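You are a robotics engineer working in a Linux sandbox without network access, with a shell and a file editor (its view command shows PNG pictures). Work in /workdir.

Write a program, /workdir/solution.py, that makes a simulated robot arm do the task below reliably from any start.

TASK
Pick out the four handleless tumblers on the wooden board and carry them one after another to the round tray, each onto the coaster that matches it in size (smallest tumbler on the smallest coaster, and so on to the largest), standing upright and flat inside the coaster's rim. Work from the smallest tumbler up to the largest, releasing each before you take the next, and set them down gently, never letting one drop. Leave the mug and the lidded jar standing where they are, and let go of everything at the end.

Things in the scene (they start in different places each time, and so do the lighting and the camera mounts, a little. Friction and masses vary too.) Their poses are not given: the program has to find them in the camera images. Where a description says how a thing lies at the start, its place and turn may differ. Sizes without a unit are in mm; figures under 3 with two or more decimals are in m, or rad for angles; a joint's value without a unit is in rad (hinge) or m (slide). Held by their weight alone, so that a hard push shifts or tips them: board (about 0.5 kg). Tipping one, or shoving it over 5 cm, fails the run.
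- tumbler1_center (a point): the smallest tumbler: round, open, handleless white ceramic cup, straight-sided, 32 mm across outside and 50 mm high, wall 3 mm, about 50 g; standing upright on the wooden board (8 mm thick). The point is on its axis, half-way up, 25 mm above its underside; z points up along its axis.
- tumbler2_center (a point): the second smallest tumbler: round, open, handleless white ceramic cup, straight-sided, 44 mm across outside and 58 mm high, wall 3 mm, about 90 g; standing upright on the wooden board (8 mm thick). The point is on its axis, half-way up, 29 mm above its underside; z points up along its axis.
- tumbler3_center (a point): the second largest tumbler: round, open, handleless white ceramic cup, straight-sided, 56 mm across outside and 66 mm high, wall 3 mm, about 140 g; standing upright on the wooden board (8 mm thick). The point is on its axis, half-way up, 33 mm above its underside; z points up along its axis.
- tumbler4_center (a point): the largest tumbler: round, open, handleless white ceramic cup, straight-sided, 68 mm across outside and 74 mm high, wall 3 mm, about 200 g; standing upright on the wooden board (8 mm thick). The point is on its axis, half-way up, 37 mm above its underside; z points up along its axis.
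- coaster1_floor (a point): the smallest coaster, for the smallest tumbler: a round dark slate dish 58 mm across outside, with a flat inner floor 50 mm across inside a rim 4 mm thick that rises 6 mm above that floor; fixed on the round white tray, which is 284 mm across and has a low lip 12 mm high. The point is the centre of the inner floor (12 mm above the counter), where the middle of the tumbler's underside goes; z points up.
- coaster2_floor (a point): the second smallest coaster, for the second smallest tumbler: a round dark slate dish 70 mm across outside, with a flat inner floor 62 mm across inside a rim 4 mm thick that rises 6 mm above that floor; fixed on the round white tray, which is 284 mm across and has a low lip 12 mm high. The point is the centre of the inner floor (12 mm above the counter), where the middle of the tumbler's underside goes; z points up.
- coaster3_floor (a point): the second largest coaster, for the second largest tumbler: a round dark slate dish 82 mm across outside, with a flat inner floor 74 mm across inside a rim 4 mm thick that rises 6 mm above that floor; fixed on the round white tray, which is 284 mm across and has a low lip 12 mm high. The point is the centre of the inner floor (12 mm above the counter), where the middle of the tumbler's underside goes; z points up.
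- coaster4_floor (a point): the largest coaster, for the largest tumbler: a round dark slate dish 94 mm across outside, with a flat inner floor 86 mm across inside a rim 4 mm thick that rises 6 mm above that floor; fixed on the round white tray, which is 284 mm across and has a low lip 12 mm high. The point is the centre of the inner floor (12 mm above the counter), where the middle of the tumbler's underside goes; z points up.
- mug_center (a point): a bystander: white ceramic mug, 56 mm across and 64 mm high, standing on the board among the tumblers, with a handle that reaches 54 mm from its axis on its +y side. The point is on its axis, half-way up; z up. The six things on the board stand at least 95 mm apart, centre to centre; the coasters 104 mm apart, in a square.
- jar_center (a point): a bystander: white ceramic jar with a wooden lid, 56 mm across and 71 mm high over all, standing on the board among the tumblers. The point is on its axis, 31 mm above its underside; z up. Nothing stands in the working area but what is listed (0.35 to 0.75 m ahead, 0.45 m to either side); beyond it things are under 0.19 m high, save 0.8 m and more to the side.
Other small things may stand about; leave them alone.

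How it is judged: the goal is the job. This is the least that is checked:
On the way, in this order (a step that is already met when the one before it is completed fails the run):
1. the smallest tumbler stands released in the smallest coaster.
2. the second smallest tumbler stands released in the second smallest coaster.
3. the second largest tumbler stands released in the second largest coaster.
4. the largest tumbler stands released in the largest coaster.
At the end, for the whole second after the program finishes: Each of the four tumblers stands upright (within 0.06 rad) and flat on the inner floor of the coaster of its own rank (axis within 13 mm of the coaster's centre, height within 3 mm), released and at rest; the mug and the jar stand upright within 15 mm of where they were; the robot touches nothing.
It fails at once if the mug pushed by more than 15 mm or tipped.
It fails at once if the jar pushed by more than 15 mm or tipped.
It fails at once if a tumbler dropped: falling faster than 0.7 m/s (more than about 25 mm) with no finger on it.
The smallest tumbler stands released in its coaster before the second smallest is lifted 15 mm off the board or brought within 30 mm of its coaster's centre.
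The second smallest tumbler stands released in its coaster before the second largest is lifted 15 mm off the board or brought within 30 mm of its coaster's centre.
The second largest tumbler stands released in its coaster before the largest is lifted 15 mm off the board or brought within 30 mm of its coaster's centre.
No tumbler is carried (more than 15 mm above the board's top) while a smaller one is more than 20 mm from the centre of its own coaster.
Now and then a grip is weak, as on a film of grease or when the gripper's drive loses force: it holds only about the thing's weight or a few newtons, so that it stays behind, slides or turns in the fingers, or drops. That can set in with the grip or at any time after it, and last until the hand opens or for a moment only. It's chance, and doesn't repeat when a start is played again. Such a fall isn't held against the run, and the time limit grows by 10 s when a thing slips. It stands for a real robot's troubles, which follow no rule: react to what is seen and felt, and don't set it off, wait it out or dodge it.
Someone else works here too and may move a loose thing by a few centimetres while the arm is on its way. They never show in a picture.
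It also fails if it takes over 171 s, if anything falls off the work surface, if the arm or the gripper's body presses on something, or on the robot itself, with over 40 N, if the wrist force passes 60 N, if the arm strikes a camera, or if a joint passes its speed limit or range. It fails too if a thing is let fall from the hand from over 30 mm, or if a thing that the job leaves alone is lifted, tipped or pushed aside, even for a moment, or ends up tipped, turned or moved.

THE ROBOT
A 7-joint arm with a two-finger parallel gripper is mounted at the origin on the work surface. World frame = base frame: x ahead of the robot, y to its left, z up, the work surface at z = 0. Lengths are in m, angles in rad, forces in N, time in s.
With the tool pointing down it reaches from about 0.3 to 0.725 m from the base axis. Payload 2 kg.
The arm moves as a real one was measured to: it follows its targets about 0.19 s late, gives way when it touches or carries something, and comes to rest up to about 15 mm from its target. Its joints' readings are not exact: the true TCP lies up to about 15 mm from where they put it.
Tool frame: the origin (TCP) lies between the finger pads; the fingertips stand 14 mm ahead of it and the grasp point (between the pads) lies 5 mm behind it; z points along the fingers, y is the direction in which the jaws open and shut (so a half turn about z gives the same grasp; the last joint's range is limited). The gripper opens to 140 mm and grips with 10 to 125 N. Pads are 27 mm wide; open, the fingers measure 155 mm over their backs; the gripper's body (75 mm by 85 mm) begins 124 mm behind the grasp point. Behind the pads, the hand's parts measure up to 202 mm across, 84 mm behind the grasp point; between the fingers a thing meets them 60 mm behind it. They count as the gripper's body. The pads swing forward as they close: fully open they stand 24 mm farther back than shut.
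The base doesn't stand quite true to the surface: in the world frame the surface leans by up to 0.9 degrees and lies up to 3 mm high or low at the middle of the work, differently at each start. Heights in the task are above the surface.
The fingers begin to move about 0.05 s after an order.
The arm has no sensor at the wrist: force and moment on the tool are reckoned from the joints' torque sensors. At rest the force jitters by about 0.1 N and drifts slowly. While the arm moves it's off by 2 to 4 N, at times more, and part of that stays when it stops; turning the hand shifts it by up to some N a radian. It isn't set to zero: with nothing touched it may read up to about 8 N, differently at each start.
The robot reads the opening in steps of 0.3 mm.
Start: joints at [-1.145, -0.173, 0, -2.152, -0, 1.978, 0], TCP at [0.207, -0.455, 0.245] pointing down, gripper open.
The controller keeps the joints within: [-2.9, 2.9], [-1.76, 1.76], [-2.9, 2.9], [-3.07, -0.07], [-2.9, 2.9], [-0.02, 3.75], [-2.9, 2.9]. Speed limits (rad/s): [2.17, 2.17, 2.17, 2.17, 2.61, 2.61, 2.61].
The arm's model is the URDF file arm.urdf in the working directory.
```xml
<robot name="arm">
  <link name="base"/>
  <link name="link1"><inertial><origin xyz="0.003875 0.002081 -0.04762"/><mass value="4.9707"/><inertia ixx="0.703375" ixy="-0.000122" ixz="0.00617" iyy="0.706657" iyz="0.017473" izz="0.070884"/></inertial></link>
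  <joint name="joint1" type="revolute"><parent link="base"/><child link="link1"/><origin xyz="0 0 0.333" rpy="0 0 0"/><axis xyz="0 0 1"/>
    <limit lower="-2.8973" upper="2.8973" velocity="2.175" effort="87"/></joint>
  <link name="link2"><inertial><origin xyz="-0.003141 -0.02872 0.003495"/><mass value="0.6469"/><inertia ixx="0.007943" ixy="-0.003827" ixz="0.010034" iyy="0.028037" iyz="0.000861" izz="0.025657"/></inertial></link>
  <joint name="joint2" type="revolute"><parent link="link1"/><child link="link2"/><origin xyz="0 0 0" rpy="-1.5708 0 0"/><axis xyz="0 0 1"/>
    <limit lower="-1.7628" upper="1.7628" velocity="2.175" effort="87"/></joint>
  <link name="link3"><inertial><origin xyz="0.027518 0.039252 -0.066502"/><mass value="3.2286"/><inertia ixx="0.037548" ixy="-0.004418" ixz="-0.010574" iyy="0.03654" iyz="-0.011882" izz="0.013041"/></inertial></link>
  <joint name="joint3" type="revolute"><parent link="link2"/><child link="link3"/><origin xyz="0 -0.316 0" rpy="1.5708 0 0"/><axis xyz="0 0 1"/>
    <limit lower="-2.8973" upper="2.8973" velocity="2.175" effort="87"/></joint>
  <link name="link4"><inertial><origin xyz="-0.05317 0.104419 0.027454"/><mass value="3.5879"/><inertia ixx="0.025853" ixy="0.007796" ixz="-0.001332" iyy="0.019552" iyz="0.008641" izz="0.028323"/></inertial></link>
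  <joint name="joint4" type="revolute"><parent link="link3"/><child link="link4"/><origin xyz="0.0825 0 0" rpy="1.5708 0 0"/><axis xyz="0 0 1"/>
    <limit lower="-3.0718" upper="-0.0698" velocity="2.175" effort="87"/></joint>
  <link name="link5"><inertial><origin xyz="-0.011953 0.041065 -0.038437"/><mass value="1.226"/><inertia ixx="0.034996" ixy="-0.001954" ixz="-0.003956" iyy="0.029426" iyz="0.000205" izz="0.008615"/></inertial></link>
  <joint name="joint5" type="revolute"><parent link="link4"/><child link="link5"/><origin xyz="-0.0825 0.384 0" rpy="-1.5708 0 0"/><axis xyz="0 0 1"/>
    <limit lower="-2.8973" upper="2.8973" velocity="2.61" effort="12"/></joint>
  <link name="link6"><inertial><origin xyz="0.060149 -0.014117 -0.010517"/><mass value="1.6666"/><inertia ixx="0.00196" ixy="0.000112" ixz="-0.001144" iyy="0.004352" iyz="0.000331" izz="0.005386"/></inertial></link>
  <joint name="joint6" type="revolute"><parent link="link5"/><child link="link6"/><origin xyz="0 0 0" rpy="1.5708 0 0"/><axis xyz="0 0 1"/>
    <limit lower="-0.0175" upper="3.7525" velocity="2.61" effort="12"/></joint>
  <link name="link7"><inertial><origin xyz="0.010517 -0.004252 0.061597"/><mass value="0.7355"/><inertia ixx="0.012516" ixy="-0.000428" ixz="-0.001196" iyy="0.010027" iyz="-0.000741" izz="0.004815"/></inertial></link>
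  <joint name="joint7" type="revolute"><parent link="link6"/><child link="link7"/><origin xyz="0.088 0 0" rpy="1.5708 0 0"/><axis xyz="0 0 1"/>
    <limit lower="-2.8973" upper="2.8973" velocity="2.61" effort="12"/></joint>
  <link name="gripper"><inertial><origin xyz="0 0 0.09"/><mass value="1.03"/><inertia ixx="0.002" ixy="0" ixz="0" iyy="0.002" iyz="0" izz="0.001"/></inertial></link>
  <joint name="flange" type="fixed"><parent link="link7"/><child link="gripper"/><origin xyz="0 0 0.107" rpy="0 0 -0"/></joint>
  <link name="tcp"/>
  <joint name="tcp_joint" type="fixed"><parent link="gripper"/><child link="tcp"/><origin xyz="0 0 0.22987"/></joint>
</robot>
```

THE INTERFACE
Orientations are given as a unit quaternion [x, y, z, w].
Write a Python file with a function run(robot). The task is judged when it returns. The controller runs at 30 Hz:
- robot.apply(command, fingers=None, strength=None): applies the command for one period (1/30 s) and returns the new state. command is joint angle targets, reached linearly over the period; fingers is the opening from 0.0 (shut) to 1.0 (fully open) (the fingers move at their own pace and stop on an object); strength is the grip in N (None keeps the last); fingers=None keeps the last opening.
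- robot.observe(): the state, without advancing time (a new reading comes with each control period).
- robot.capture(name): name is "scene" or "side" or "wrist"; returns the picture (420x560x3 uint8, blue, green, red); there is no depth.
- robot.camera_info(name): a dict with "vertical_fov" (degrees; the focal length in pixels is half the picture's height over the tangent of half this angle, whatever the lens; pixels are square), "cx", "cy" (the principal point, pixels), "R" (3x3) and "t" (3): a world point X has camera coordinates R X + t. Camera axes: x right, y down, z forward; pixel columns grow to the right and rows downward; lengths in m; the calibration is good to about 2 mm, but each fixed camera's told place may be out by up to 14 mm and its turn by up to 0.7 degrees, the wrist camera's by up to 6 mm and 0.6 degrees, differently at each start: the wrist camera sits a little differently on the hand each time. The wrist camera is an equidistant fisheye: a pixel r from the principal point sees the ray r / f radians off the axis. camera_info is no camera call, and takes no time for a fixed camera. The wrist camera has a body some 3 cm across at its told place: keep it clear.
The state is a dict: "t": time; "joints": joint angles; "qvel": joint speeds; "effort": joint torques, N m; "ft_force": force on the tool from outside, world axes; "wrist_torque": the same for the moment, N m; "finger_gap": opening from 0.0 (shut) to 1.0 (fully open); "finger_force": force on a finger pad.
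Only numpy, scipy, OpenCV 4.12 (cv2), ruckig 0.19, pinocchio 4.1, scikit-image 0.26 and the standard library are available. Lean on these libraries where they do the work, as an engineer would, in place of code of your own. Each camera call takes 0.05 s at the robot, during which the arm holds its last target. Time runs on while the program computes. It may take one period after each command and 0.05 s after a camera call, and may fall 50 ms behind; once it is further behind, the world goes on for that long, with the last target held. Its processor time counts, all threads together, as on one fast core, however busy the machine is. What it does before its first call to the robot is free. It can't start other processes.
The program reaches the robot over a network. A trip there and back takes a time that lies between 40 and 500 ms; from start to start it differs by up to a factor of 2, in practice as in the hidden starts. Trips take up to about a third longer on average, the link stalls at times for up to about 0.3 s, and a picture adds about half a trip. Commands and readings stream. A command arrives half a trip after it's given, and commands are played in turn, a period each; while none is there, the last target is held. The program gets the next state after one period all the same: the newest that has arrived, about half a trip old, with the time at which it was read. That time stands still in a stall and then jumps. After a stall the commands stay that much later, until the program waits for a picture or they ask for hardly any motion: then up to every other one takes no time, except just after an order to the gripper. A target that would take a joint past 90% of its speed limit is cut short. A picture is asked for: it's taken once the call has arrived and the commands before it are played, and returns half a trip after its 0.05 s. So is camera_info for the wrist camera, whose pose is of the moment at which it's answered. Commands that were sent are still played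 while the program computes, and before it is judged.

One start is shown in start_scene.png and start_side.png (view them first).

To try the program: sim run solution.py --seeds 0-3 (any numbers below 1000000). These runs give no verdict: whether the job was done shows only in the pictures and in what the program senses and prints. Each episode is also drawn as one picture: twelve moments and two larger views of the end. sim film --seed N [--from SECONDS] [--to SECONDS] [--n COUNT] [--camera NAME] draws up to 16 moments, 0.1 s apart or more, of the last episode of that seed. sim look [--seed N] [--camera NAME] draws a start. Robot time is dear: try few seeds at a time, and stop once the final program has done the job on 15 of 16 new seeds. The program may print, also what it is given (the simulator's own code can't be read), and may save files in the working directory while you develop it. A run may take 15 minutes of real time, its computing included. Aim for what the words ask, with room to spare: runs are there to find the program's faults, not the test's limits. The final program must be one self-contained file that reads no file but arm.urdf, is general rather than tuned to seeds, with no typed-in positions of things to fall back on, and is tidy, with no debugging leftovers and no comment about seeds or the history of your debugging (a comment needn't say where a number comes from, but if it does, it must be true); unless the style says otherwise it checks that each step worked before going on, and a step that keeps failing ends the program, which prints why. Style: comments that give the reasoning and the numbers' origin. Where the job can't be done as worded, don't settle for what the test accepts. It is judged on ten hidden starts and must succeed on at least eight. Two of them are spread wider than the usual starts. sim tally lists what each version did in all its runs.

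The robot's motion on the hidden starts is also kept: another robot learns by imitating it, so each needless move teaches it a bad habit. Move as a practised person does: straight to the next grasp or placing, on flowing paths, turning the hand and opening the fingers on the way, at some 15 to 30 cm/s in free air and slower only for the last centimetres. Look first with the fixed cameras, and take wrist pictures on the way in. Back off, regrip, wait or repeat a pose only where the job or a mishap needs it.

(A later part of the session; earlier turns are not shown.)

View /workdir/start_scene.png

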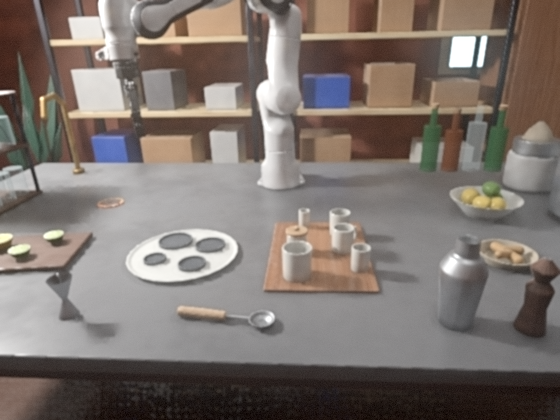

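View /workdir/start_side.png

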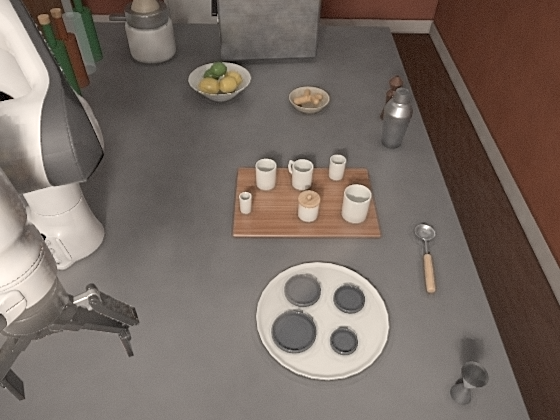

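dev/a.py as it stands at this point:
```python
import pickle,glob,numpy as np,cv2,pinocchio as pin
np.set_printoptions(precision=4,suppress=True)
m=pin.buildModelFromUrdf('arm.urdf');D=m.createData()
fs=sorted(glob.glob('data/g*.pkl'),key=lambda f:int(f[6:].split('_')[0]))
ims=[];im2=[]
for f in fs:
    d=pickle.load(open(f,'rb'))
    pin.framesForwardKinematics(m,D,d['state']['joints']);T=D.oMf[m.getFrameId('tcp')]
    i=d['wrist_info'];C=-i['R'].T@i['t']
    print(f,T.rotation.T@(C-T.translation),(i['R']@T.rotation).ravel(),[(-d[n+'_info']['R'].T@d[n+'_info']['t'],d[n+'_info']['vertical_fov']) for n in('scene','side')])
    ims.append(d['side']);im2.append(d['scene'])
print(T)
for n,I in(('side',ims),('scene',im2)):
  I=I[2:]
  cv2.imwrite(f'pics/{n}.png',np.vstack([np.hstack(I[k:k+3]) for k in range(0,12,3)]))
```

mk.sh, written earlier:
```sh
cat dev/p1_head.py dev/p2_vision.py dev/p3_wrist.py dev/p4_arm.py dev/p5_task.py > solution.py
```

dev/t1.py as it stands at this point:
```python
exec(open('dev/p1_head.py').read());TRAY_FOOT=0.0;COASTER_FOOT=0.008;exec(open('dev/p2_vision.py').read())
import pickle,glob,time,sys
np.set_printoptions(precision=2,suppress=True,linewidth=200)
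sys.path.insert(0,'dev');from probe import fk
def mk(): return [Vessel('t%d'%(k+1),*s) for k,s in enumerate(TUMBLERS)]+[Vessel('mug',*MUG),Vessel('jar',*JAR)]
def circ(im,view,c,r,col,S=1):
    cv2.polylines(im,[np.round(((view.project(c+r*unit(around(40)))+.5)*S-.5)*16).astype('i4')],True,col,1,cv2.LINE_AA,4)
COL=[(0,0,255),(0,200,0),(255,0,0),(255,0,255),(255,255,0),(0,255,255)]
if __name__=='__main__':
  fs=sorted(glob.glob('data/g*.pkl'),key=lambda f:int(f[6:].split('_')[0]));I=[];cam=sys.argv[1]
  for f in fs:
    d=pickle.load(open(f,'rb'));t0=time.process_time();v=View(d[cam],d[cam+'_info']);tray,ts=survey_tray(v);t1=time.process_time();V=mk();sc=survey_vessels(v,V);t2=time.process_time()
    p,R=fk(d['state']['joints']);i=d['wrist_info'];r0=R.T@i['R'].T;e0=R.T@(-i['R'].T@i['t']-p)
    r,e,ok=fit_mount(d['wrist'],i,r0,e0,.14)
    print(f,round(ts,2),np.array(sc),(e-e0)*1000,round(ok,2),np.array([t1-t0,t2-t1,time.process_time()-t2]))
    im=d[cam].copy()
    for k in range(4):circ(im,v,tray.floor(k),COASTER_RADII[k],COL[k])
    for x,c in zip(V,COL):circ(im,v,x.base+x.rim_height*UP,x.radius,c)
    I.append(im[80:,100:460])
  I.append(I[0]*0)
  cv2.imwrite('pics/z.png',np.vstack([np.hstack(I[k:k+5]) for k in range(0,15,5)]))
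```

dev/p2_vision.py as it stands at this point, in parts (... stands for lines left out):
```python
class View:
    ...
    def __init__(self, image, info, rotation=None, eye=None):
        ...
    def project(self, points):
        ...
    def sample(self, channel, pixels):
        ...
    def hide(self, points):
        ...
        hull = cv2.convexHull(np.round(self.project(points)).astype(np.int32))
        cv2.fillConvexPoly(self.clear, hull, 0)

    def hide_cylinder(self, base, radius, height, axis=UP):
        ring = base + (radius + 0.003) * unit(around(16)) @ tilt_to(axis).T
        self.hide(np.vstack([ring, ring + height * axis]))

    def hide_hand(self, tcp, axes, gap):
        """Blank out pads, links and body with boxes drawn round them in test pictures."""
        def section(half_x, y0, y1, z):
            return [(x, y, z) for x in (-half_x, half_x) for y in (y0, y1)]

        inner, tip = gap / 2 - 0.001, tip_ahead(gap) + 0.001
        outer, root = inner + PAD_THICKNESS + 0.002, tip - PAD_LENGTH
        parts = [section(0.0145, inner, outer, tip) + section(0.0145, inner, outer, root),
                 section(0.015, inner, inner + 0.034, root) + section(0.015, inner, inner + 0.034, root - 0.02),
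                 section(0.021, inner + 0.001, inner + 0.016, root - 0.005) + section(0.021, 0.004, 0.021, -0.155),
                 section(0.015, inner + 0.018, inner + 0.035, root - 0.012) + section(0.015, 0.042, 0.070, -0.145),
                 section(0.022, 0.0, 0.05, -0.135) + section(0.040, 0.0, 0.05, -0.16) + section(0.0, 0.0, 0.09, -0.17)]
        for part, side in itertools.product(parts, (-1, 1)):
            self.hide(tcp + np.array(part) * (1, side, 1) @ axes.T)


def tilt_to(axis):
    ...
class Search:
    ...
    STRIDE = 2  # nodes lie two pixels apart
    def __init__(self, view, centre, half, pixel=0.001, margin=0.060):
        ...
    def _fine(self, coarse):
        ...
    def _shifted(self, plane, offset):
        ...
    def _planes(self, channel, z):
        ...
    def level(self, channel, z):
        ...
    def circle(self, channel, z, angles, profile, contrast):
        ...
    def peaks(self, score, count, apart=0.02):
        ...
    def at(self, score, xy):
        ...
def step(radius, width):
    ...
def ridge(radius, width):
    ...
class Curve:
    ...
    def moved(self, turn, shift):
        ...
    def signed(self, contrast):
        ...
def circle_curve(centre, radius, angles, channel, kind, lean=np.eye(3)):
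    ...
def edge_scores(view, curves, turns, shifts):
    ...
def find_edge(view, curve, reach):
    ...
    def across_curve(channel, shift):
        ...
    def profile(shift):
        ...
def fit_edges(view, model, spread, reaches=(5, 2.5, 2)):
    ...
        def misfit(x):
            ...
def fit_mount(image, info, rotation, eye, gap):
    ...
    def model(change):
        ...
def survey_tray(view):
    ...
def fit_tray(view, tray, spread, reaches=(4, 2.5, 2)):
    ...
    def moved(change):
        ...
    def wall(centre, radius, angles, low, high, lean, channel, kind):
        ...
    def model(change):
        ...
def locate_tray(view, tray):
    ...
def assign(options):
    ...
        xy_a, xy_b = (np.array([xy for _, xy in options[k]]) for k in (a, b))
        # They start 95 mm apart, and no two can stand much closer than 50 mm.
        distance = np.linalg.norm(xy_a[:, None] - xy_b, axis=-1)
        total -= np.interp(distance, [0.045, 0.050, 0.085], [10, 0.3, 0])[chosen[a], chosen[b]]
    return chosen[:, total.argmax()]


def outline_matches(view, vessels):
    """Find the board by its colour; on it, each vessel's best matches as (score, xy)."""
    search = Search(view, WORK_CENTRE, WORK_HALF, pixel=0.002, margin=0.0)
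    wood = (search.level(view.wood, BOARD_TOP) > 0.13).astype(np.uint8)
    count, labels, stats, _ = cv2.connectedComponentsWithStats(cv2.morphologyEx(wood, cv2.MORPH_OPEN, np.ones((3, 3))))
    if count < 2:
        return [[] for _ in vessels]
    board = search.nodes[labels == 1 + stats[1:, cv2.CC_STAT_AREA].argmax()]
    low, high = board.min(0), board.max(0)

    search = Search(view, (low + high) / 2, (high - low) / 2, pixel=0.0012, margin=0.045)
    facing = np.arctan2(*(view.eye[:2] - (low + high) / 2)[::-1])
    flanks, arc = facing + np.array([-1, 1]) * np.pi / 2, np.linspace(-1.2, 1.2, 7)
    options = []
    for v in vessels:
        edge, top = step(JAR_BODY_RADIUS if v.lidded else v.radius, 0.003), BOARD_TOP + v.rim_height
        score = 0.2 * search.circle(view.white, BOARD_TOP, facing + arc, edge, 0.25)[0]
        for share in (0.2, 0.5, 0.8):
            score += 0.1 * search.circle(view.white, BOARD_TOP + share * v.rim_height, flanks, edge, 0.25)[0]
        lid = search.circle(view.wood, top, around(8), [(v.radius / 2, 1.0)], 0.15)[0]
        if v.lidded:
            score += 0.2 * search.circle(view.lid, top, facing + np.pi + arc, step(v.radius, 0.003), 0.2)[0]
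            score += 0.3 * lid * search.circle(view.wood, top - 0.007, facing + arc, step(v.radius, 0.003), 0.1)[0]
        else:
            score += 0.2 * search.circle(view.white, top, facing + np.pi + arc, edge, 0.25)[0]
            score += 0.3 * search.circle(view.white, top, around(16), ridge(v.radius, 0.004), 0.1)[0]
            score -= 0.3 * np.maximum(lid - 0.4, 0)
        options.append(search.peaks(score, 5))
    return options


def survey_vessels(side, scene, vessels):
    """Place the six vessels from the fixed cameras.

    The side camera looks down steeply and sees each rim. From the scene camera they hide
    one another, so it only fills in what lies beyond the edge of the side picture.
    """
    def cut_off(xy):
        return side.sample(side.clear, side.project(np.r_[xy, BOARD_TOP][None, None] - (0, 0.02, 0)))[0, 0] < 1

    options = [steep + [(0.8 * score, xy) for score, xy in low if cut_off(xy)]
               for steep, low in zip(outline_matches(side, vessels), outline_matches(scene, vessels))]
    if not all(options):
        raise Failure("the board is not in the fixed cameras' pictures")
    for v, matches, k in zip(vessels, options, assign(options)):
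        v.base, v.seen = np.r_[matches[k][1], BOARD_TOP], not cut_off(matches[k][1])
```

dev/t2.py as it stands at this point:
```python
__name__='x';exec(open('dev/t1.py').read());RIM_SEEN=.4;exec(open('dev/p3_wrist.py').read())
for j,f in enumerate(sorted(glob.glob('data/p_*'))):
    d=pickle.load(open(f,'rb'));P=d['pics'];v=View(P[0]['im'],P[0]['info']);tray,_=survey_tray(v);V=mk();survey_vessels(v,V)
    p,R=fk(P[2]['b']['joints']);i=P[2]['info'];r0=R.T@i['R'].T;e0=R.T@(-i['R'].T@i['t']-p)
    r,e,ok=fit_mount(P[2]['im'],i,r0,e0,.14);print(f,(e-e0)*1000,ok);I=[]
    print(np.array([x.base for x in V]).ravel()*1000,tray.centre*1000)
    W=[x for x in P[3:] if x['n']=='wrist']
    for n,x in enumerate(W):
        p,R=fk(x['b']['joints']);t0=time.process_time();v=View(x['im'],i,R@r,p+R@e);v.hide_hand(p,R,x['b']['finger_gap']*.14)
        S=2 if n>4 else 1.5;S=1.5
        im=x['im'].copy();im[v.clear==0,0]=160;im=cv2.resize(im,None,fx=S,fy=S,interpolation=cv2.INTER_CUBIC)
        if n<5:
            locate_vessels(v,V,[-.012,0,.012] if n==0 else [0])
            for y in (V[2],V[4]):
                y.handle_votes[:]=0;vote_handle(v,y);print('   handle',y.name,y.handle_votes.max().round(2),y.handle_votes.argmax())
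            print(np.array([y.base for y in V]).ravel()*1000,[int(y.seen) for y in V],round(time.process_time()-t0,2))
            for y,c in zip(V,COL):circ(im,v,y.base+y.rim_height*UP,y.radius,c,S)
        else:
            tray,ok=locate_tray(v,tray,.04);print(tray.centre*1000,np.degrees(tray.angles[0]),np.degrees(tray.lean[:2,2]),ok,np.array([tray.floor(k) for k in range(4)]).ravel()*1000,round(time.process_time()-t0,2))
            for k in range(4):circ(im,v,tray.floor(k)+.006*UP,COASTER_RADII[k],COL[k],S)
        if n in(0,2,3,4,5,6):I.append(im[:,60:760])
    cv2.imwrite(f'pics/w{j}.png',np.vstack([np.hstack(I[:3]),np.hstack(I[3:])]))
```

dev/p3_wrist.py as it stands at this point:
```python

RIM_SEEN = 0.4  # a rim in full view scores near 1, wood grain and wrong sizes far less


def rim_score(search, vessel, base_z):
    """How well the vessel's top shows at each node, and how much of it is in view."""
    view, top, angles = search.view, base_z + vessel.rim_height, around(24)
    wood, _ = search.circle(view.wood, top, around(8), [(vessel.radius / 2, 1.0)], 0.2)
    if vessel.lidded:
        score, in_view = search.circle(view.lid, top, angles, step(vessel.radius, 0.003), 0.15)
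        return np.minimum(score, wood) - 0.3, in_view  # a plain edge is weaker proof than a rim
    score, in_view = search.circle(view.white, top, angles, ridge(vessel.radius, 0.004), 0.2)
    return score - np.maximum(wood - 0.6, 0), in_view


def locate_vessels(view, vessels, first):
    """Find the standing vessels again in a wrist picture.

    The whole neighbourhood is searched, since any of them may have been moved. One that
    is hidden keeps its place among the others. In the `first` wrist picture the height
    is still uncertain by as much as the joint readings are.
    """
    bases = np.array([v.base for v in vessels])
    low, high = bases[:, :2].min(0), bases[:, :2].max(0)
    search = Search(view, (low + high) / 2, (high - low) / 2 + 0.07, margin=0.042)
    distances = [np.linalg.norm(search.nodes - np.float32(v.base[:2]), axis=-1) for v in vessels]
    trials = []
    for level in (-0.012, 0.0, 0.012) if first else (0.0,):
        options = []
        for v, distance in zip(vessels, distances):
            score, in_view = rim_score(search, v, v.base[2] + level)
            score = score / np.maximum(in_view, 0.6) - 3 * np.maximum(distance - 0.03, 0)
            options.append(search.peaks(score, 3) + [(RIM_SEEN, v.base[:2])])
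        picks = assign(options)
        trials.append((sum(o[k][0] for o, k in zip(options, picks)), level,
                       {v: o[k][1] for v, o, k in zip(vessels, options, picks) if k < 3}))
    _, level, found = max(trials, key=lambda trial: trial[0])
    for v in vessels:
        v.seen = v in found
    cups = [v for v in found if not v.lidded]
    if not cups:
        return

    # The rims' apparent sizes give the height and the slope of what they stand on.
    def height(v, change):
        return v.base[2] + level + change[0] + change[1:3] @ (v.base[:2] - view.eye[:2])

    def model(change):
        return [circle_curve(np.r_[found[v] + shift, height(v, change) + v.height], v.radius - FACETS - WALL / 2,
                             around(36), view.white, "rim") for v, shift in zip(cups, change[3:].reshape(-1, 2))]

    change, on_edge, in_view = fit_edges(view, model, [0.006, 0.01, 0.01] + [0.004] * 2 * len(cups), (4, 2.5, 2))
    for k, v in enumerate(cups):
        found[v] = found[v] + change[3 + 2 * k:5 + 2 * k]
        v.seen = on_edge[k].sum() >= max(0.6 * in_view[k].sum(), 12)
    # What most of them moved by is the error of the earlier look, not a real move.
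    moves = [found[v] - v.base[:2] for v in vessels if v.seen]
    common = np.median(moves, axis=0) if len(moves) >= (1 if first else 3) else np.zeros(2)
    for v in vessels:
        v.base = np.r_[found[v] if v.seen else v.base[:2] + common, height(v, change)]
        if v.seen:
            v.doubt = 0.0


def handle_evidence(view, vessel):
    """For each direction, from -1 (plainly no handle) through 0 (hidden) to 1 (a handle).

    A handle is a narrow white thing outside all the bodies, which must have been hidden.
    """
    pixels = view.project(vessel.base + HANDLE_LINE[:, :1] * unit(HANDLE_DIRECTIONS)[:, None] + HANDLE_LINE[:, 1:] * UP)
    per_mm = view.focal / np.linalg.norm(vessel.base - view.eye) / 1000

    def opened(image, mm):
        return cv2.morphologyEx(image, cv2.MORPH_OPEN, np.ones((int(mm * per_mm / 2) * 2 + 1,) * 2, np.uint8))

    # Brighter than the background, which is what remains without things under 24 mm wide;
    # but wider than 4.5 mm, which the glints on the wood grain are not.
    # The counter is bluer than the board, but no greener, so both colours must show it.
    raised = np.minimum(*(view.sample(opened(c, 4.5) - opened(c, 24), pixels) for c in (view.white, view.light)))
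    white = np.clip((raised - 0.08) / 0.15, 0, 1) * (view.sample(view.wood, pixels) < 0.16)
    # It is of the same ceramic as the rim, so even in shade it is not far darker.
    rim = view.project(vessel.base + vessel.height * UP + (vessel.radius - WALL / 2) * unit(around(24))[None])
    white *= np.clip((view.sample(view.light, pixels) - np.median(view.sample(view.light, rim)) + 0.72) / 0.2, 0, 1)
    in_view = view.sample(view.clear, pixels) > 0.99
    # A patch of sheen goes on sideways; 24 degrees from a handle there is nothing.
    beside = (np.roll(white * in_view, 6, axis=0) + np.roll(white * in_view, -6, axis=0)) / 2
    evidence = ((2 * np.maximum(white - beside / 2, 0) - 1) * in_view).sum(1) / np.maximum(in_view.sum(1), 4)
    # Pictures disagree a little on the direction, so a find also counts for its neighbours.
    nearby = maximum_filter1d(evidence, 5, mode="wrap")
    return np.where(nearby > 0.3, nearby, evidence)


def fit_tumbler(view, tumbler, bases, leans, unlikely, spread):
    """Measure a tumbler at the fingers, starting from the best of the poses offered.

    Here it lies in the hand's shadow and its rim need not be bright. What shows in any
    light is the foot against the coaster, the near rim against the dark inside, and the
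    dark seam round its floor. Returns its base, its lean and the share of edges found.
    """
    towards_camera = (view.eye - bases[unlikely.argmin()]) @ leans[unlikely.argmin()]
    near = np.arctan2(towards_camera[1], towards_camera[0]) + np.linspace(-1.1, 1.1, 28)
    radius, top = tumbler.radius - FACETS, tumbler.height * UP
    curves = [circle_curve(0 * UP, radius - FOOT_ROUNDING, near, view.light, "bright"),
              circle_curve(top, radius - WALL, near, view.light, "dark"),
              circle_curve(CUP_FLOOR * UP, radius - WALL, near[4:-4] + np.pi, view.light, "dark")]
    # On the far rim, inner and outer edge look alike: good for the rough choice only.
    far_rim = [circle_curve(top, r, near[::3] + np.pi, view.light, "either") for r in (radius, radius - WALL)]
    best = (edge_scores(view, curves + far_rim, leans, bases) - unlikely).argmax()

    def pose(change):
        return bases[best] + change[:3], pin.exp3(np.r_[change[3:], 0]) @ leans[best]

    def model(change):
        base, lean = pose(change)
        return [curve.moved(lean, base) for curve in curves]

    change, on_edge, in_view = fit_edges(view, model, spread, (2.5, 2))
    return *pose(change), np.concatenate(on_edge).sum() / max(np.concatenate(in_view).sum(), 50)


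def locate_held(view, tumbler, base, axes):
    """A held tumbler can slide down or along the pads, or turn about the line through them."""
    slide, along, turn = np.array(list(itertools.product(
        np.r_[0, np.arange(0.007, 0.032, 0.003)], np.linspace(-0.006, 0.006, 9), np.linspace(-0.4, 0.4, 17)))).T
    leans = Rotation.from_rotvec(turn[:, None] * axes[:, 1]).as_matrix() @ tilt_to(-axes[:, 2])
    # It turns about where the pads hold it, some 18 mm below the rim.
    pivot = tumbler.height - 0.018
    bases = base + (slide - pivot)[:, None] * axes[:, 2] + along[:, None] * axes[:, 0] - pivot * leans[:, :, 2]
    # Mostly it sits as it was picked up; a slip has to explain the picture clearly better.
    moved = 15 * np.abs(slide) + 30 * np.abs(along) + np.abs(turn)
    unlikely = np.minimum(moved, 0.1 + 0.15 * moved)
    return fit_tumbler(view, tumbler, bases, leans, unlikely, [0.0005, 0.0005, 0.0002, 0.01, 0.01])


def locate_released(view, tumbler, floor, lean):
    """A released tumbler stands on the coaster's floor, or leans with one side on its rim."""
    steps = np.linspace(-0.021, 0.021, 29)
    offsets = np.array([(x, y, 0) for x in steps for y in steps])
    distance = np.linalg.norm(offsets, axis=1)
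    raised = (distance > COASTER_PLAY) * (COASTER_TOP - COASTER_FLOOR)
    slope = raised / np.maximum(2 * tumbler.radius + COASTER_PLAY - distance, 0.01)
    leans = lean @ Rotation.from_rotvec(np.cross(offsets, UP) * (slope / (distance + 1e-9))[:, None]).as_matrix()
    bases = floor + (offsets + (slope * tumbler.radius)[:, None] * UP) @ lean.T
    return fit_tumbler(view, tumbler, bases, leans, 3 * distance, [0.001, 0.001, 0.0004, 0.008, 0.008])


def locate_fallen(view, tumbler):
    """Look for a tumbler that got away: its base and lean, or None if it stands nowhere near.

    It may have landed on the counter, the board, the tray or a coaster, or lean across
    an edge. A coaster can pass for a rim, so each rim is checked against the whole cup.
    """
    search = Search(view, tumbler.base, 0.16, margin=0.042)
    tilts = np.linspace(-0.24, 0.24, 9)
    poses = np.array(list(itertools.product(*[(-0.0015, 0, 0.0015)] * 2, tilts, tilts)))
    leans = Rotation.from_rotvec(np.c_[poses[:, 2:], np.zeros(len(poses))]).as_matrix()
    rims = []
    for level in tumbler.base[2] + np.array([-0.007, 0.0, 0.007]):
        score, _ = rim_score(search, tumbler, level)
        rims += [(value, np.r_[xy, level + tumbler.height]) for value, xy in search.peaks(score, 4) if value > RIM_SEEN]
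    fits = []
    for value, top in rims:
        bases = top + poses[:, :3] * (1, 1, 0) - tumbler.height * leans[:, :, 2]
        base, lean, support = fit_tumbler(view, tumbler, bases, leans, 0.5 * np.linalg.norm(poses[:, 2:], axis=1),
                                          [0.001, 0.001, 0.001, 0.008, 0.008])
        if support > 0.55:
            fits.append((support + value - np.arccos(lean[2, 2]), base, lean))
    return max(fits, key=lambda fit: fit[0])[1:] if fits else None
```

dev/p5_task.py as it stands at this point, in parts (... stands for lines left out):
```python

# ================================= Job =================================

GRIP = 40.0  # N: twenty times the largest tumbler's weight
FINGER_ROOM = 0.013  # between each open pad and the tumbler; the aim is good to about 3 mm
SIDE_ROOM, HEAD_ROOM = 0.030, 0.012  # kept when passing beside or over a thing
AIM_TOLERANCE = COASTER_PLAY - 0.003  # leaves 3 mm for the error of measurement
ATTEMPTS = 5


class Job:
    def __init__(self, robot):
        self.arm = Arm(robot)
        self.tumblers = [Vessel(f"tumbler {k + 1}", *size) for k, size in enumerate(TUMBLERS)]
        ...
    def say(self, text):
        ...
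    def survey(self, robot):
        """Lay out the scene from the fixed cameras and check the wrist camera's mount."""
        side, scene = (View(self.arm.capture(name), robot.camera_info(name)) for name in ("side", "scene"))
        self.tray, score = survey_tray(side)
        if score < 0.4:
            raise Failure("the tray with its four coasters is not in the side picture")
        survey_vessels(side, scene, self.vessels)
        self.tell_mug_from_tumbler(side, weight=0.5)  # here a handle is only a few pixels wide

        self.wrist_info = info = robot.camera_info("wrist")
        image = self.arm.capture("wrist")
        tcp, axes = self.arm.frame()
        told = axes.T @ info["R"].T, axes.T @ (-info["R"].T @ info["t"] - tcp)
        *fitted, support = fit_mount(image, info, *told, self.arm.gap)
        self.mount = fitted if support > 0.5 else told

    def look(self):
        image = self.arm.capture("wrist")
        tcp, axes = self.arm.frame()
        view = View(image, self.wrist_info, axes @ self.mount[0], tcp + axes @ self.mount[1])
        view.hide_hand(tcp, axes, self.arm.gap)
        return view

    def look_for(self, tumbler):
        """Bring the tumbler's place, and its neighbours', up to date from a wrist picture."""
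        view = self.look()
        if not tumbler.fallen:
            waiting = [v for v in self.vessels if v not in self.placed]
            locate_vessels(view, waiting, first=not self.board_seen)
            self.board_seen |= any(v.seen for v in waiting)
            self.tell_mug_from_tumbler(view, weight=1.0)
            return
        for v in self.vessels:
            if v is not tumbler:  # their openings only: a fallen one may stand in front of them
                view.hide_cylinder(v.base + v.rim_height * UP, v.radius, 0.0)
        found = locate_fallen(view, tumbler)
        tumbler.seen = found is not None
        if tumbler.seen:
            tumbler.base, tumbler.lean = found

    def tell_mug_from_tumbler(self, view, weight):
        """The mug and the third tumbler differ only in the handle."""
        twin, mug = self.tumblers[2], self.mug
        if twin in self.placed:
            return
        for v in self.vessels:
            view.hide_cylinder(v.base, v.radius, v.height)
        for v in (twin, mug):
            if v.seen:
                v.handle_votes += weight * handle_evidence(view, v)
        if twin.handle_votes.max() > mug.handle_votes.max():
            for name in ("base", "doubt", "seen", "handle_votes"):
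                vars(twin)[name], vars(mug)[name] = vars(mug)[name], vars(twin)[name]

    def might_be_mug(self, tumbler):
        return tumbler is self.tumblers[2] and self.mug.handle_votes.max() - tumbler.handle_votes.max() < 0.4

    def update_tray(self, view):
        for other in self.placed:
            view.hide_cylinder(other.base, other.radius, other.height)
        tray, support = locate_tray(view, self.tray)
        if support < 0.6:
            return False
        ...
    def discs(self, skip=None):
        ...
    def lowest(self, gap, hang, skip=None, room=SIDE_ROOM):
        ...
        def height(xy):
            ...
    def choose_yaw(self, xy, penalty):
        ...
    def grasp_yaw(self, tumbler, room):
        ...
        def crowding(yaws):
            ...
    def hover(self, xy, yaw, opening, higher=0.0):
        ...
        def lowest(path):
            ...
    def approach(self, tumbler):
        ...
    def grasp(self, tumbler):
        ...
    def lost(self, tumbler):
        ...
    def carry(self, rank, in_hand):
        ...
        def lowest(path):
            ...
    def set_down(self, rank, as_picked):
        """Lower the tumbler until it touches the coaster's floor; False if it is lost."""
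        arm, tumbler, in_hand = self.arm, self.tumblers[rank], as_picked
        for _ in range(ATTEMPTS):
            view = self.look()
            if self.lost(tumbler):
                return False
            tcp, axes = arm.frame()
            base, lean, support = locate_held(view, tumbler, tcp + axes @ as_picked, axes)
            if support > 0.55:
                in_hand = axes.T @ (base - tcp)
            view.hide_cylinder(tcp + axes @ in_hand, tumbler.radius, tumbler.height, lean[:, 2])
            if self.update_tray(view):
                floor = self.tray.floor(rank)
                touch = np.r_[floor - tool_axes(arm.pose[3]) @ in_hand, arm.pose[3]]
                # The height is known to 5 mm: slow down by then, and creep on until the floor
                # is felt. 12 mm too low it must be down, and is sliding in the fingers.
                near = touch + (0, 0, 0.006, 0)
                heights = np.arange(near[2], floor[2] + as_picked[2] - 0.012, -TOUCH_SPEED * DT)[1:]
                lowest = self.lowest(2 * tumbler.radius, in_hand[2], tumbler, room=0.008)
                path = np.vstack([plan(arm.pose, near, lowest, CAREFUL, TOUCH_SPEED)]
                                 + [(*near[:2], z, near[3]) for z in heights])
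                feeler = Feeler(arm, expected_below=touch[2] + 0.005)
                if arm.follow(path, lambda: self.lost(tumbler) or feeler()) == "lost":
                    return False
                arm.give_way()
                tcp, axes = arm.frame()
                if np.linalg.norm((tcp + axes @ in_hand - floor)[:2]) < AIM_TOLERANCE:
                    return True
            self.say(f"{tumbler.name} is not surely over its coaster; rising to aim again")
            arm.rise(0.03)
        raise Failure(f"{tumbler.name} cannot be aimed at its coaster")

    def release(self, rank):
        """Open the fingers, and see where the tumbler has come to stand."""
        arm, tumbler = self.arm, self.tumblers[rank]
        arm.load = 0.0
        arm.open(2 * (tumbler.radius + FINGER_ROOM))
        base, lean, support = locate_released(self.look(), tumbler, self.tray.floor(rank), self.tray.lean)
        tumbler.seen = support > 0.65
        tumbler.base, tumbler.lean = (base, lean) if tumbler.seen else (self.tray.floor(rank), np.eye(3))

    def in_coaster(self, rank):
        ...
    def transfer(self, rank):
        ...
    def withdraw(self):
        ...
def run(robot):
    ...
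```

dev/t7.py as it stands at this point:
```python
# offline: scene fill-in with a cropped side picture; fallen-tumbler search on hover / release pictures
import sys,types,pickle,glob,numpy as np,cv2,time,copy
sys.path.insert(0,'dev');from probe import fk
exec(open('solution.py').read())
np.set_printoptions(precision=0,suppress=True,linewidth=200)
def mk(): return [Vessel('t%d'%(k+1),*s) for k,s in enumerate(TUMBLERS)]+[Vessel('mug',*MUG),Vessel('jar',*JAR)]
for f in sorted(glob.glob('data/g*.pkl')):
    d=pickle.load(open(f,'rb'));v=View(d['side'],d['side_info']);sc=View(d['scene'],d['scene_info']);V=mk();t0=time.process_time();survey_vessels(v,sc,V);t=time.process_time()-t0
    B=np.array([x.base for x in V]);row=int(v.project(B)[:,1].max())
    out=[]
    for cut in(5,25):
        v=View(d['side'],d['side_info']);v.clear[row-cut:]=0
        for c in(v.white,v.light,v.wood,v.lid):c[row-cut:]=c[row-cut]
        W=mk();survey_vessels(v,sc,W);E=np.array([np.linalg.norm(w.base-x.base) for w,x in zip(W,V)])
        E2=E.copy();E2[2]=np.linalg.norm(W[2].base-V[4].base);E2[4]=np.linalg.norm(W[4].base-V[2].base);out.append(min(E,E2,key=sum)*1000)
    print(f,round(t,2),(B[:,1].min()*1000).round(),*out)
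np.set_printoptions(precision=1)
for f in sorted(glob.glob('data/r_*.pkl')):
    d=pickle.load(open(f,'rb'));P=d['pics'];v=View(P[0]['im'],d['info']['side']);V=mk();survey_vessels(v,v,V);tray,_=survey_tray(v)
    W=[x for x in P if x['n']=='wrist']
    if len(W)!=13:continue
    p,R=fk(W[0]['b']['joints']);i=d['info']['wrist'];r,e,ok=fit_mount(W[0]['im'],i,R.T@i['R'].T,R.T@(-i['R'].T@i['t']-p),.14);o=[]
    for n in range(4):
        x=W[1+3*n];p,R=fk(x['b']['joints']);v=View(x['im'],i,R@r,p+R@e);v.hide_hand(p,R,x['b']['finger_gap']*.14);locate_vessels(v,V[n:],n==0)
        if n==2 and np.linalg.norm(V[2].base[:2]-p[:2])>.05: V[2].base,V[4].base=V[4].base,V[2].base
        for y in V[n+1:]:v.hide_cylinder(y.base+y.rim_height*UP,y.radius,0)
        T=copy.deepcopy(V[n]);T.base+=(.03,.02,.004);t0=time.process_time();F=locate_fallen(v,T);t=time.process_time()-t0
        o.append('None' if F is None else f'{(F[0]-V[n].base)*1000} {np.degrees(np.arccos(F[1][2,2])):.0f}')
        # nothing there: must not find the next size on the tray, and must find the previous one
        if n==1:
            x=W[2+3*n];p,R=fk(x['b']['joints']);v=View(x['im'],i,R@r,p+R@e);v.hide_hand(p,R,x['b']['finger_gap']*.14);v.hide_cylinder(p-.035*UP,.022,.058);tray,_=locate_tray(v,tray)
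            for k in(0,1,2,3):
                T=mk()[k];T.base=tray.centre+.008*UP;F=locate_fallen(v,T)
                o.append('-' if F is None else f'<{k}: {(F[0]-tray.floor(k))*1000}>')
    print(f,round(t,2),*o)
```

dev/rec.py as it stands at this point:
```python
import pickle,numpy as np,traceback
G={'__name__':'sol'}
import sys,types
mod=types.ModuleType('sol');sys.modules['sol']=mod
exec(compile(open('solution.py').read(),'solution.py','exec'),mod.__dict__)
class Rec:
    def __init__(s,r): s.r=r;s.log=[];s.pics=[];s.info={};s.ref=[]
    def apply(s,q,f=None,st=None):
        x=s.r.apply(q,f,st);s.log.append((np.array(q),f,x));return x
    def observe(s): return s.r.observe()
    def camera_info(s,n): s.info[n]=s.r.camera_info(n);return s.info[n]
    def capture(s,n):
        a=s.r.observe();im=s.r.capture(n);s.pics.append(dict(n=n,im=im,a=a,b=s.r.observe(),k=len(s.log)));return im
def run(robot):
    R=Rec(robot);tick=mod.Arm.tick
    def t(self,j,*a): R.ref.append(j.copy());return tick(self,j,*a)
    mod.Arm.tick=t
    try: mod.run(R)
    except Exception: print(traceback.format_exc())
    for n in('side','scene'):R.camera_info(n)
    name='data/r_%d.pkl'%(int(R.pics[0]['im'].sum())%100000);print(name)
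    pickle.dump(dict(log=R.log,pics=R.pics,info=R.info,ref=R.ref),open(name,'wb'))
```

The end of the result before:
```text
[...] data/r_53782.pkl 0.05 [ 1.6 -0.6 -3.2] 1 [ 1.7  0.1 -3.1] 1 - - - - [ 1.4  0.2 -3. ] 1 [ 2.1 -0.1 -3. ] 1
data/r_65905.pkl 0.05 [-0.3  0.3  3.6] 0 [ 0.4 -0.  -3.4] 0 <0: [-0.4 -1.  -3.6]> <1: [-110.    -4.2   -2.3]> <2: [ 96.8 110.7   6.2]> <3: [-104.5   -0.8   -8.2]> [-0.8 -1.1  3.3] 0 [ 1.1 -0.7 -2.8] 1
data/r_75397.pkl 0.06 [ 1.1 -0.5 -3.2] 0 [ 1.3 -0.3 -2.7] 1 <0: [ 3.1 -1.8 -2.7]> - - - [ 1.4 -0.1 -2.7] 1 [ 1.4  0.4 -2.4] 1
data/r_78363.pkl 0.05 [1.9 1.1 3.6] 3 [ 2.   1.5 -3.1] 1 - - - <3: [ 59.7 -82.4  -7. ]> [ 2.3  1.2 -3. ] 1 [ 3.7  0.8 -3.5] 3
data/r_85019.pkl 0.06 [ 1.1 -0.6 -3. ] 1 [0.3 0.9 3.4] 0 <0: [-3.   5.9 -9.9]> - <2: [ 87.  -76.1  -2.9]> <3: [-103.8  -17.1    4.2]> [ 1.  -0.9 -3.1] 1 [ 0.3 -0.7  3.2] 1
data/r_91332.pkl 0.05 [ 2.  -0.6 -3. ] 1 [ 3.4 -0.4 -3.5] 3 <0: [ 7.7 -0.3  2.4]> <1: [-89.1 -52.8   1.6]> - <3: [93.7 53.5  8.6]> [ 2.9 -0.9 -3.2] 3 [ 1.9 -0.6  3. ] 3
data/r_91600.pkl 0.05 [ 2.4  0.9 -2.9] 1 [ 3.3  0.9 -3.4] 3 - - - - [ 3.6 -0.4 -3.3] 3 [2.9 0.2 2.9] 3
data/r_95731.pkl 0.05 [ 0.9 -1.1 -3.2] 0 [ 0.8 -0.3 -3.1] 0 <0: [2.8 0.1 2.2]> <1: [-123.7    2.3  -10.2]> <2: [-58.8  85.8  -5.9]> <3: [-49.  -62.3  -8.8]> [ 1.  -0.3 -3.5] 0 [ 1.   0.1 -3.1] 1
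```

```bash
cd /workdir; python - <<'E'
s=open('dev/p2_vision.py').read()
s=s.replace('''def outline_matches(view, vessels):
    """Find the board by its colour; on it, each vessel's best matches as (score, xy)."""''','''def survey_vessels(view, vessels):
    """Find the board by its colour and the six things on it by their outlines."""''')
s=s.replace('''        return [[] for _ in vessels]''','''        raise Failure("the board is not in the side picture")''')
s=s[:s.index("    return options\n")]+'''    for v, matches, k in zip(vessels, options, assign(options)):
        v.base, v.seen = np.r_[matches[k][1], BOARD_TOP], True

'''
s=s.replace("    search = Search(view, (low + high) / 2, (high - low) / 2, pixel=0.0012","    # A little wider than the wood, whose near end may be cut off by the picture's edge.\n    search = Search(view, (low + high) / 2, (high - low) / 2 + 0.04, pixel=0.0012")
s=s.replace('''    def hide_hand(''','''    def hide_circle(self, centre, radius):
        """Mark a band some 10 mm wide along the circle as telling nothing."""
        pixels = np.round(self.project(centre + radius * unit(around(32)))).astype(np.int32)
        cv2.polylines(self.clear, [pixels], True, 0, int(0.010 * self.focal / np.linalg.norm(centre - self.eye)))

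    def hide_hand(''')
open('dev/p2_vision.py','w').write(s)
s=open('dev/p3_wrist.py').read()
s=s.replace("A coaster can pass for a rim, so each rim is checked against the whole cup.","Each likely rim is therefore checked against the whole cup, at several tilts.")
s=s.replace("        score, _ = rim_score(search, tumbler, level)\n","        score, in_view = rim_score(search, tumbler, level)\n        score /= np.maximum(in_view, 0.7)\n")
s=s.replace("- np.arccos(lean[2, 2]), base","- np.arccos(min(lean[2, 2], 1.0)), base")
open('dev/p3_wrist.py','w').write(s)
s=open('dev/p5_task.py').read()
s=s.replace('''        """Lay out the scene from the fixed cameras and check the wrist camera's mount."""
        side, scene = (View(self.arm.capture(name), robot.camera_info(name)) for name in ("side", "scene"))
''','''        """Lay out the scene before moving, and check the wrist camera's mount."""
        # The side camera looks down steeply and sees every rim; from the low scene camera
        # the vessels hide one another.
        side = View(self.arm.capture("side"), robot.camera_info("side"))
''').replace("survey_vessels(side, scene, self","survey_vessels(side, self")
a=s.index("    def look_for");b=s.index("    def tell_mug")
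s=s[:a]+'''    def look_for(self, tumbler):
        """Bring the tumbler's place, and its neighbours', up to date from a wrist picture."""
        view = self.look()
        if tumbler.fallen:
            self.look_for_fallen(view, tumbler)
            return
        waiting = [v for v in self.vessels if v not in self.placed]
        locate_vessels(view, waiting, first=not self.board_seen)
        self.board_seen |= any(v.seen for v in waiting)
        self.tell_mug_from_tumbler(view, weight=1.0)

    def look_for_fallen(self, view, tumbler):
        over_tray = np.linalg.norm((tumbler.base - self.tray.centre)[:2]) < TRAY_RADIUS
        if over_tray:
            self.update_tray(view)
        unmasked = view.clear.copy()
        # Other openings and the coasters' edges could all pass for its rim.
        for v in self.vessels:
            if v is not tumbler:
                view.hide_cylinder(v.base + v.rim_height * UP, v.radius, 0.0)
        for k, radius in enumerate(COASTER_RADII if self.tray_seen else []):
            view.hide_circle(self.tray.floor(k), radius - 0.001)
        found = locate_fallen(view, tumbler)
        tumbler.seen = found is not None
        if tumbler.seen:
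            tumbler.base, tumbler.lean = found
        # At its own coaster the floor's height is known, which allows a finer measurement.
        floor = self.tray.floor(self.tumblers.index(tumbler))
        if self.tray_seen and np.linalg.norm((tumbler.base - floor)[:2]) < 0.02:
            view.clear = unmasked
            base, lean, support = locate_released(view, tumbler, floor, self.tray.lean)
            if support > STANDING:
                tumbler.base, tumbler.lean, tumbler.seen = base, lean, True

'''+s[b:]
s=s.replace("support > 0.65","support > STANDING").replace("ATTEMPTS = 5","STANDING = 0.7  # share of a released tumbler's edges that must show; usually over 0.85 do\nATTEMPTS = 5")
s=s.replace("as_picked[2] - 0.012","as_picked[2] - 0.016").replace("12 mm too low","16 mm too low")
open('dev/p5_task.py','w').write(s)
s=open('dev/t7.py').read()
s=s.replace("(v,sc,","(v,").replace("(v,v,","(v,").replace("in(5,25)","in(0,12)").replace("            for k in(0,1,2,3):","            for k in range(4):v.hide_circle(tray.floor(k),COASTER_RADII[k]-.001)\n            for k in(0,1,2,3):")
open('dev/t7.py','w').write(s)
E
sh dev/mk.sh; OMP_NUM_THREADS=1 python dev/t7.py
```

```text
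data/g0_74167.pkl 0.11 -239.0 [0. 0. 0. 0. 0. 0.] [0. 0. 0. 0. 0. 0.]
data/g10_92784.pkl 0.1 222.0 [0. 0. 2. 0. 0. 2.] [293. 174.   1.  22.   2.   2.]
data/g11_3181.pkl 0.13 48.0 [2. 2. 1. 1. 1. 1.] [1. 1. 1. 2. 1. 1.]
data/g12_64004.pkl 0.1 -322.0 [1. 1. 3. 1. 3. 2.] [  1.   1.   3.   1. 268. 269.]
data/g13_19240.pkl 0.09 -219.0 [0. 2. 0. 2. 2. 0.] [186.   3.  28.   3.   1.   3.]
data/g1_84199.pkl 0.09 68.0 [2. 2. 4. 2. 2. 2.] [1. 2. 3. 1. 4. 2.]
data/g2_76759.pkl 0.12 153.0 [3. 1. 3. 2. 2. 1.] [  3.   1. 191.  66.   2.   1.]
data/g3_93060.pkl 0.09 -348.0 [1. 1. 3. 2. 2. 2.] [1. 2. 1. 5. 2. 2.]
data/g4_39715.pkl 0.12 184.0 [0. 0. 0. 0. 2. 0.] [  2. 263. 159. 148.  30.  23.]
data/g5_82793.pkl 0.12 -348.0 [1. 1. 2. 1. 1. 2.] [  1.   1.   1.   1.   2. 256.]
data/g6_70954.pkl 0.11 166.0 [0. 0. 0. 0. 0. 0.] [  1. 193.   3.  23.   2.   2.]
data/g7_27170.pkl 0.11 -379.0 [1. 1. 2. 1. 1. 2.] [1. 1. 1. 1. 1. 1.]
data/g8_54224.pkl 0.1 16.0 [1. 2. 3. 1. 2. 2.] [1. 1. 5. 1. 1. 1.]
data/g9_67661.pkl 0.1 -245.0 [1. 1. 1. 1. 1. 1.] [1. 1. 1. 2. 2. 1.]
data/r_14128.pkl 0.05 [ 1.6 -2.7 -3.4] 3 [ 1.2 -2.8 -3.2] 3 - - - - [ 1.5 -0.9 -3. ] 1 [ 2.  -3.3 -3.2] 3
data/r_16929.pkl 0.05 [ 1.3 -2.9 -3. ] 3 [ 2.1 -0.7 -3.1] 1 <0: [ 0.6  1.8 -8.9]> - - - [ 0.3 -1.2  3.6] 1 [ 3.4 -2.  -3.3] 3
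data/r_25652.pkl 0.06 [ 0.6 -1.1 -3.2] 1 [ 1.1 -0.3 -3. ] 1 - - - - [ 1.  -1.2 -2.7] 1 [ 1.4 -0.9 -2.7] 1
data/r_29440.pkl 0.05 [ 1.3 -1.2 -3. ] 1 [ 1.1 -1.1 -2.9] 1 <0: [2.5 1.3 4.2]> - - - [-0.3 -0.9  2.9] 0 [ 2.3  0.5 -3. ] 1
data/r_4256.pkl 0.05 [ 1.8  2.5 10.8] 3 [ 3.2 -0.6 -3.3] 3 <0: [3.4 1.7 1.1]> - <2: [ 77.4 -71.7   5.1]> <3: [ 24.8 -55.2 -10. ]> [ 3.8 -0.7 -3.4] 3 [ 3.4 -0.1  3.5] 3
data/r_44822.pkl 0.06 [ 3.1 -0.1 -3.4] 3 [ 1.7  0.  -3.1] 1 <0: [ 3.7 -0.5  3.8]> - <2: [-20.1  47.8  -4.3]> - [ 2.2  0.6 -3.2] 1 [ 3.9  3.2 -3.5] 4
data/r_53782.pkl 0.07 [ 1.6 -0.6 -3.2] 1 [ 1.7  0.1 -3.1] 1 - - - - [ 1.4  0.2 -3. ] 1 [ 2.1 -0.1 -3. ] 1
data/r_65905.pkl 0.05 [-0.2  0.4  3.6] 0 [ 0.4 -0.  -3.4] 0 <0: [ 0.9 -2.3  3. ]> <1: [-3.1 -4.7  3.4]> - - [-1.  -1.3  3.2] 0 [-0.2 -0.1  2.7] 0
data/r_75397.pkl 0.05 [ 1.1 -0.5 -3.2] 0 [ 1.3 -0.2 -2.7] 1 <0: [ 3.  -0.2  3.8]> <1: [-72.  -78.3   4.2]> <2: [-94.5 -21.6 -12.5]> <3: [-29.1  52.8  -4.9]> [ 1.4 -0.1 -2.7] 1 [ 1.4  0.3 -2.4] 1
data/r_78363.pkl 0.05 [1.9 1.1 3.6] 3 [ 2.   1.5 -3.1] 1 - - - - [ 2.3  1.2 -3. ] 1 [ 3.7  0.8 -3.5] 3
data/r_85019.pkl 0.05 [ 1.1 -0.6 -3. ] 1 [0.3 0.9 3.4] 0 - <1: [64.  35.3  3.9]> <2: [ 85.  -76.1   3.6]> <3: [  -9.3 -101.7    2.7]> [ 1.  -0.9 -3.1] 1 [ 0.3 -0.7  3.2] 1
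data/r_91332.pkl 0.08 [ 2.  -0.6 -3. ] 1 [ 3.4 -0.4 -3.5] 3 <0: [ 7.8 -0.3  2.4]> <1: [-88.6 -69.6   2.8]> - - [ 2.9 -0.9 -3.2] 3 [ 1.9 -0.6  3. ] 3
data/r_91600.pkl 0.05 [ 2.4  0.9 -2.9] 1 [ 3.3  0.9 -3.4] 3 - - - - [ 3.6 -0.3 -3.3] 3 [2.9 0.2 2.9] 3
data/r_95731.pkl 0.05 [ 0.9 -1.1 -3.2] 0 [ 0.8 -0.3 -3.1] 0 <0: [ 3.  -1.   2.5]> <1: [-122.8   -1.4  -10.4]> <2: [-52.2  83.3   0.9]> - [ 1.  -0.3 -3.5] 0 [ 1.   0.1 -3.1] 1
```

```bash
cd /workdir; python - <<'E'
s=open('dev/p3_wrist.py').read()
s=s.replace("        if support > 0.55:\n            fits","        if support > 0.55 and support + value > 1.3:  # a real cup scores near 1 on both\n            fits")
open('dev/p3_wrist.py','w').write(s)
s=open('dev/rec.py').read()
s=s.replace("    try: mod.run(R)","""    lf=mod.locate_fallen
    def lf2(v,t):
        r=lf(v,t);print('   fallen search from',t.base.round(3),'->',None if r is None else (r[0].round(3),np.degrees(np.arccos(min(1,r[1][2,2]))).round(1)));return r
    mod.locate_fallen=lf2
    lv=mod.locate_vessels
    def lv2(v,V,first):
        B=[x.base.copy() for x in V];lv(v,V,first)
        for x,b in zip(V,B):
            if not first and np.linalg.norm(x.base-b)>.018:print('   moved',x.name,((x.base-b)*1000).round(),x.seen)
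    mod.locate_vessels=lv2
    lh=mod.locate_held
    def lh2(v,t,b,ax):
        r=lh(v,t,b,ax);d=ax.T@(r[0]-b)*1000
        if np.linalg.norm(d)>4 or r[2]<.7:print('   held',t.name,d.round(1),np.degrees((ax.T@r[1])[:2,2]).round(),round(r[2],2))
        return r
    mod.locate_held=lh2
    #HOOK
    try: mod.run(R)""")
open('dev/rec.py','w').write(s)
s=s.replace("    #HOOK","""    carry=mod.Job.carry;done=set();ap=R.apply;R.at=-99
    def c2(self,rank,ih):
        if rank not in done:
            done.add(rank);rng=np.random.default_rng(int(R.pics[0]['im'].sum())+rank);n=int(rng.uniform(3,85));R.at=len(R.log)+n;R.w=(2*self.tumblers[rank].radius+.012)/.14;print('   drop after',n)
        return carry(self,rank,ih)
    mod.Job.carry=c2
    R.apply=lambda q,f=None,st=None: ap(q,R.w if 0<=len(R.log)-R.at<5 else f,st)""").replace("data/r_","data/d_")
open('dev/drop.py','w').write(s)
E
sh dev/mk.sh; sim run dev/drop.py --seeds 20-25
```

```text
seed 20: ran (14.37 s, 0.82 s of it while the program computed)
  peaks (forces smoothed over 0.04 s; joint_speed as a share of its limit): {'wrist_N': 3.27, 'joint_speed': 0.32}
  printed:
       drop after 47
       7.5 s  tumbler 1 slipped out of the fingers
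       fallen search from [0.492 0.209 0.007] -> None
       fallen search from [0.492 0.209 0.007] -> None
       fallen search from [0.492 0.209 0.007] -> None
       fallen search from [0.492 0.209 0.007] -> None
    Stopped: tumbler 1 is not standing where it should be; it may have tipped over in its fall
    data/d_41227.pkl
seed 21: ran (14.39 s, 0.68 s of it while the program computed)
  peaks (forces smoothed over 0.04 s; joint_speed as a share of its limit): {'wrist_N': 3.24, 'joint_speed': 0.41}
  printed:
       drop after 15
       7.1 s  tumbler 1 slipped out of the fingers
       fallen search from [0.497 0.123 0.011] -> None
       fallen search from [0.497 0.123 0.011] -> None
       fallen search from [0.497 0.123 0.011] -> None
       fallen search from [0.497 0.123 0.011] -> None
    Stopped: tumbler 1 is not standing where it should be; it may have tipped over in its fall
    data/d_39546.pkl
seed 22: ran (27.42 s, 0.98 s of it while the program computed)
  peaks (forces smoothed over 0.04 s; joint_speed as a share of its limit): {'wrist_N': 4.72, 'joint_speed': 0.39}
  printed:
       drop after 55
       5.5 s  tumbler 1 slipped out of the fingers
       fallen search from [ 0.629 -0.327  0.006] -> (array([ 0.632, -0.335, -0.   ]), np.float64(0.9))
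      14.3 s  tumbler 1 stands 1.5 mm from its coaster's centre
       drop after 29
      20.6 s  tumbler 2 slipped out of the fingers
       fallen search from [ 0.461 -0.108  0.006] -> None
       fallen search from [ 0.461 -0.108  0.006] -> None
       fallen search from [ 0.461 -0.108  0.006] -> None
       fallen search from [ 0.461 -0.108  0.006] -> None
    Stopped: tumbler 2 is not standing where it should be; it may have tipped over in its fall
    data/d_14486.pkl
seed 23: ran (16.93 s, 0.99 s of it while the program computed)
  peaks (forces smoothed over 0.04 s; joint_speed as a share of its limit): {'wrist_N': 2.83, 'joint_speed': 0.36}
  printed:
       drop after 68
       9.5 s  tumbler 1 slipped out of the fingers
       fallen search from [ 0.482 -0.196  0.011] -> None
       fallen search from [ 0.482 -0.196  0.011] -> None
       fallen search from [ 0.482 -0.196  0.011] -> None
       fallen search from [ 0.482 -0.196  0.011] -> None
    Stopped: tumbler 1 is not standing where it should be; it may have tipped over in its fall
    data/d_87672.pkl
seed 24: ran (32.33 s, 0.94 s of it while the program computed)
  peaks (forces smoothed over 0.04 s; joint_speed as a share of its limit): {'wrist_N': 5.48, 'joint_speed': 0.5}
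  printed:
       drop after 26
       7.1 s  tumbler 1 slipped out of the fingers
       fallen search from [0.597 0.133 0.003] -> None
       fallen search from [0.597 0.133 0.003] -> (array([ 0.6  ,  0.053, -0.004]), np.float64(0.5))
       fallen search from [ 0.6    0.053 -0.004] -> (array([ 0.602,  0.053, -0.011]), np.float64(0.9))
      17.9 s  tumbler 1 stands 3.6 mm from its coaster's centre
       drop after 50
      25.2 s  tumbler 2 slipped out of the fingers
       fallen search from [0.549 0.089 0.004] -> None
       fallen search from [0.549 0.089 0.004] -> None
       fallen search from [0.549 0.089 0.004] -> None
       fallen search from [0.549 0.089 0.004] -> None
    Stopped: tumbler 2 is not standing where it should be; it may have tipped over in its fall
    data/d_87747.pkl
seed 25: ran (53.68 s, 1.11 s of it while the program computed)
  peaks (forces smoothed over 0.04 s; joint_speed as a share of its limit): {'wrist_N': 14.77, 'joint_speed': 0.6}
  printed:
       drop after 25
       7.7 s  tumbler 1 slipped out of the fingers
       fallen search from [0.455 0.018 0.007] -> (array([ 0.442,  0.079, -0.   ]), np.float64(0.1))
       fallen search from [ 0.442  0.079 -0.   ] -> (array([ 0.446,  0.077, -0.007]), np.float64(0.5))
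      18.9 s  tumbler 1 stands 6.6 mm from its coaster's centre
       drop after 16
      24.8 s  tumbler 2 slipped out of the fingers
       fallen search from [0.581 0.163 0.007] -> (array([0.58 , 0.185, 0.   ]), np.float64(0.4))
      34.4 s  tumbler 2 stands 3.1 mm from its coaster's centre
       drop after 80
       held tumbler 3 [ 3.8  0.9 30.9] [ 3. -0.] 0.76
      43.3 s  tumbler 3 stands 0.8 mm from its coaster's centre
       drop after 62
      50.3 s  tumbler 4 slipped out of the fingers
       fallen search from [ 0.59  -0.285  0.006] -> (array([ 0.604, -0.295,  0.012]), np.float64(1.0))
      51.4 s  tumbler 4 stands 8.4 mm from its coaster's centre
      52.1 s  all four tumblers are in their coasters
    data/d_95953.pkl
seed 20 drawn, picture: /workdir/pics/film_39_20.png
seed 21 drawn, picture: /workdir/pics/film_39_21.png
seed 22 drawn, picture: /workdir/pics/film_39_22.png
seed 23 drawn, picture: /workdir/pics/film_39_23.png
seed 24 drawn, picture: /workdir/pics/film_39_24.png
seed 25 drawn, picture: /workdir/pics/film_39_25.png
6 run
```

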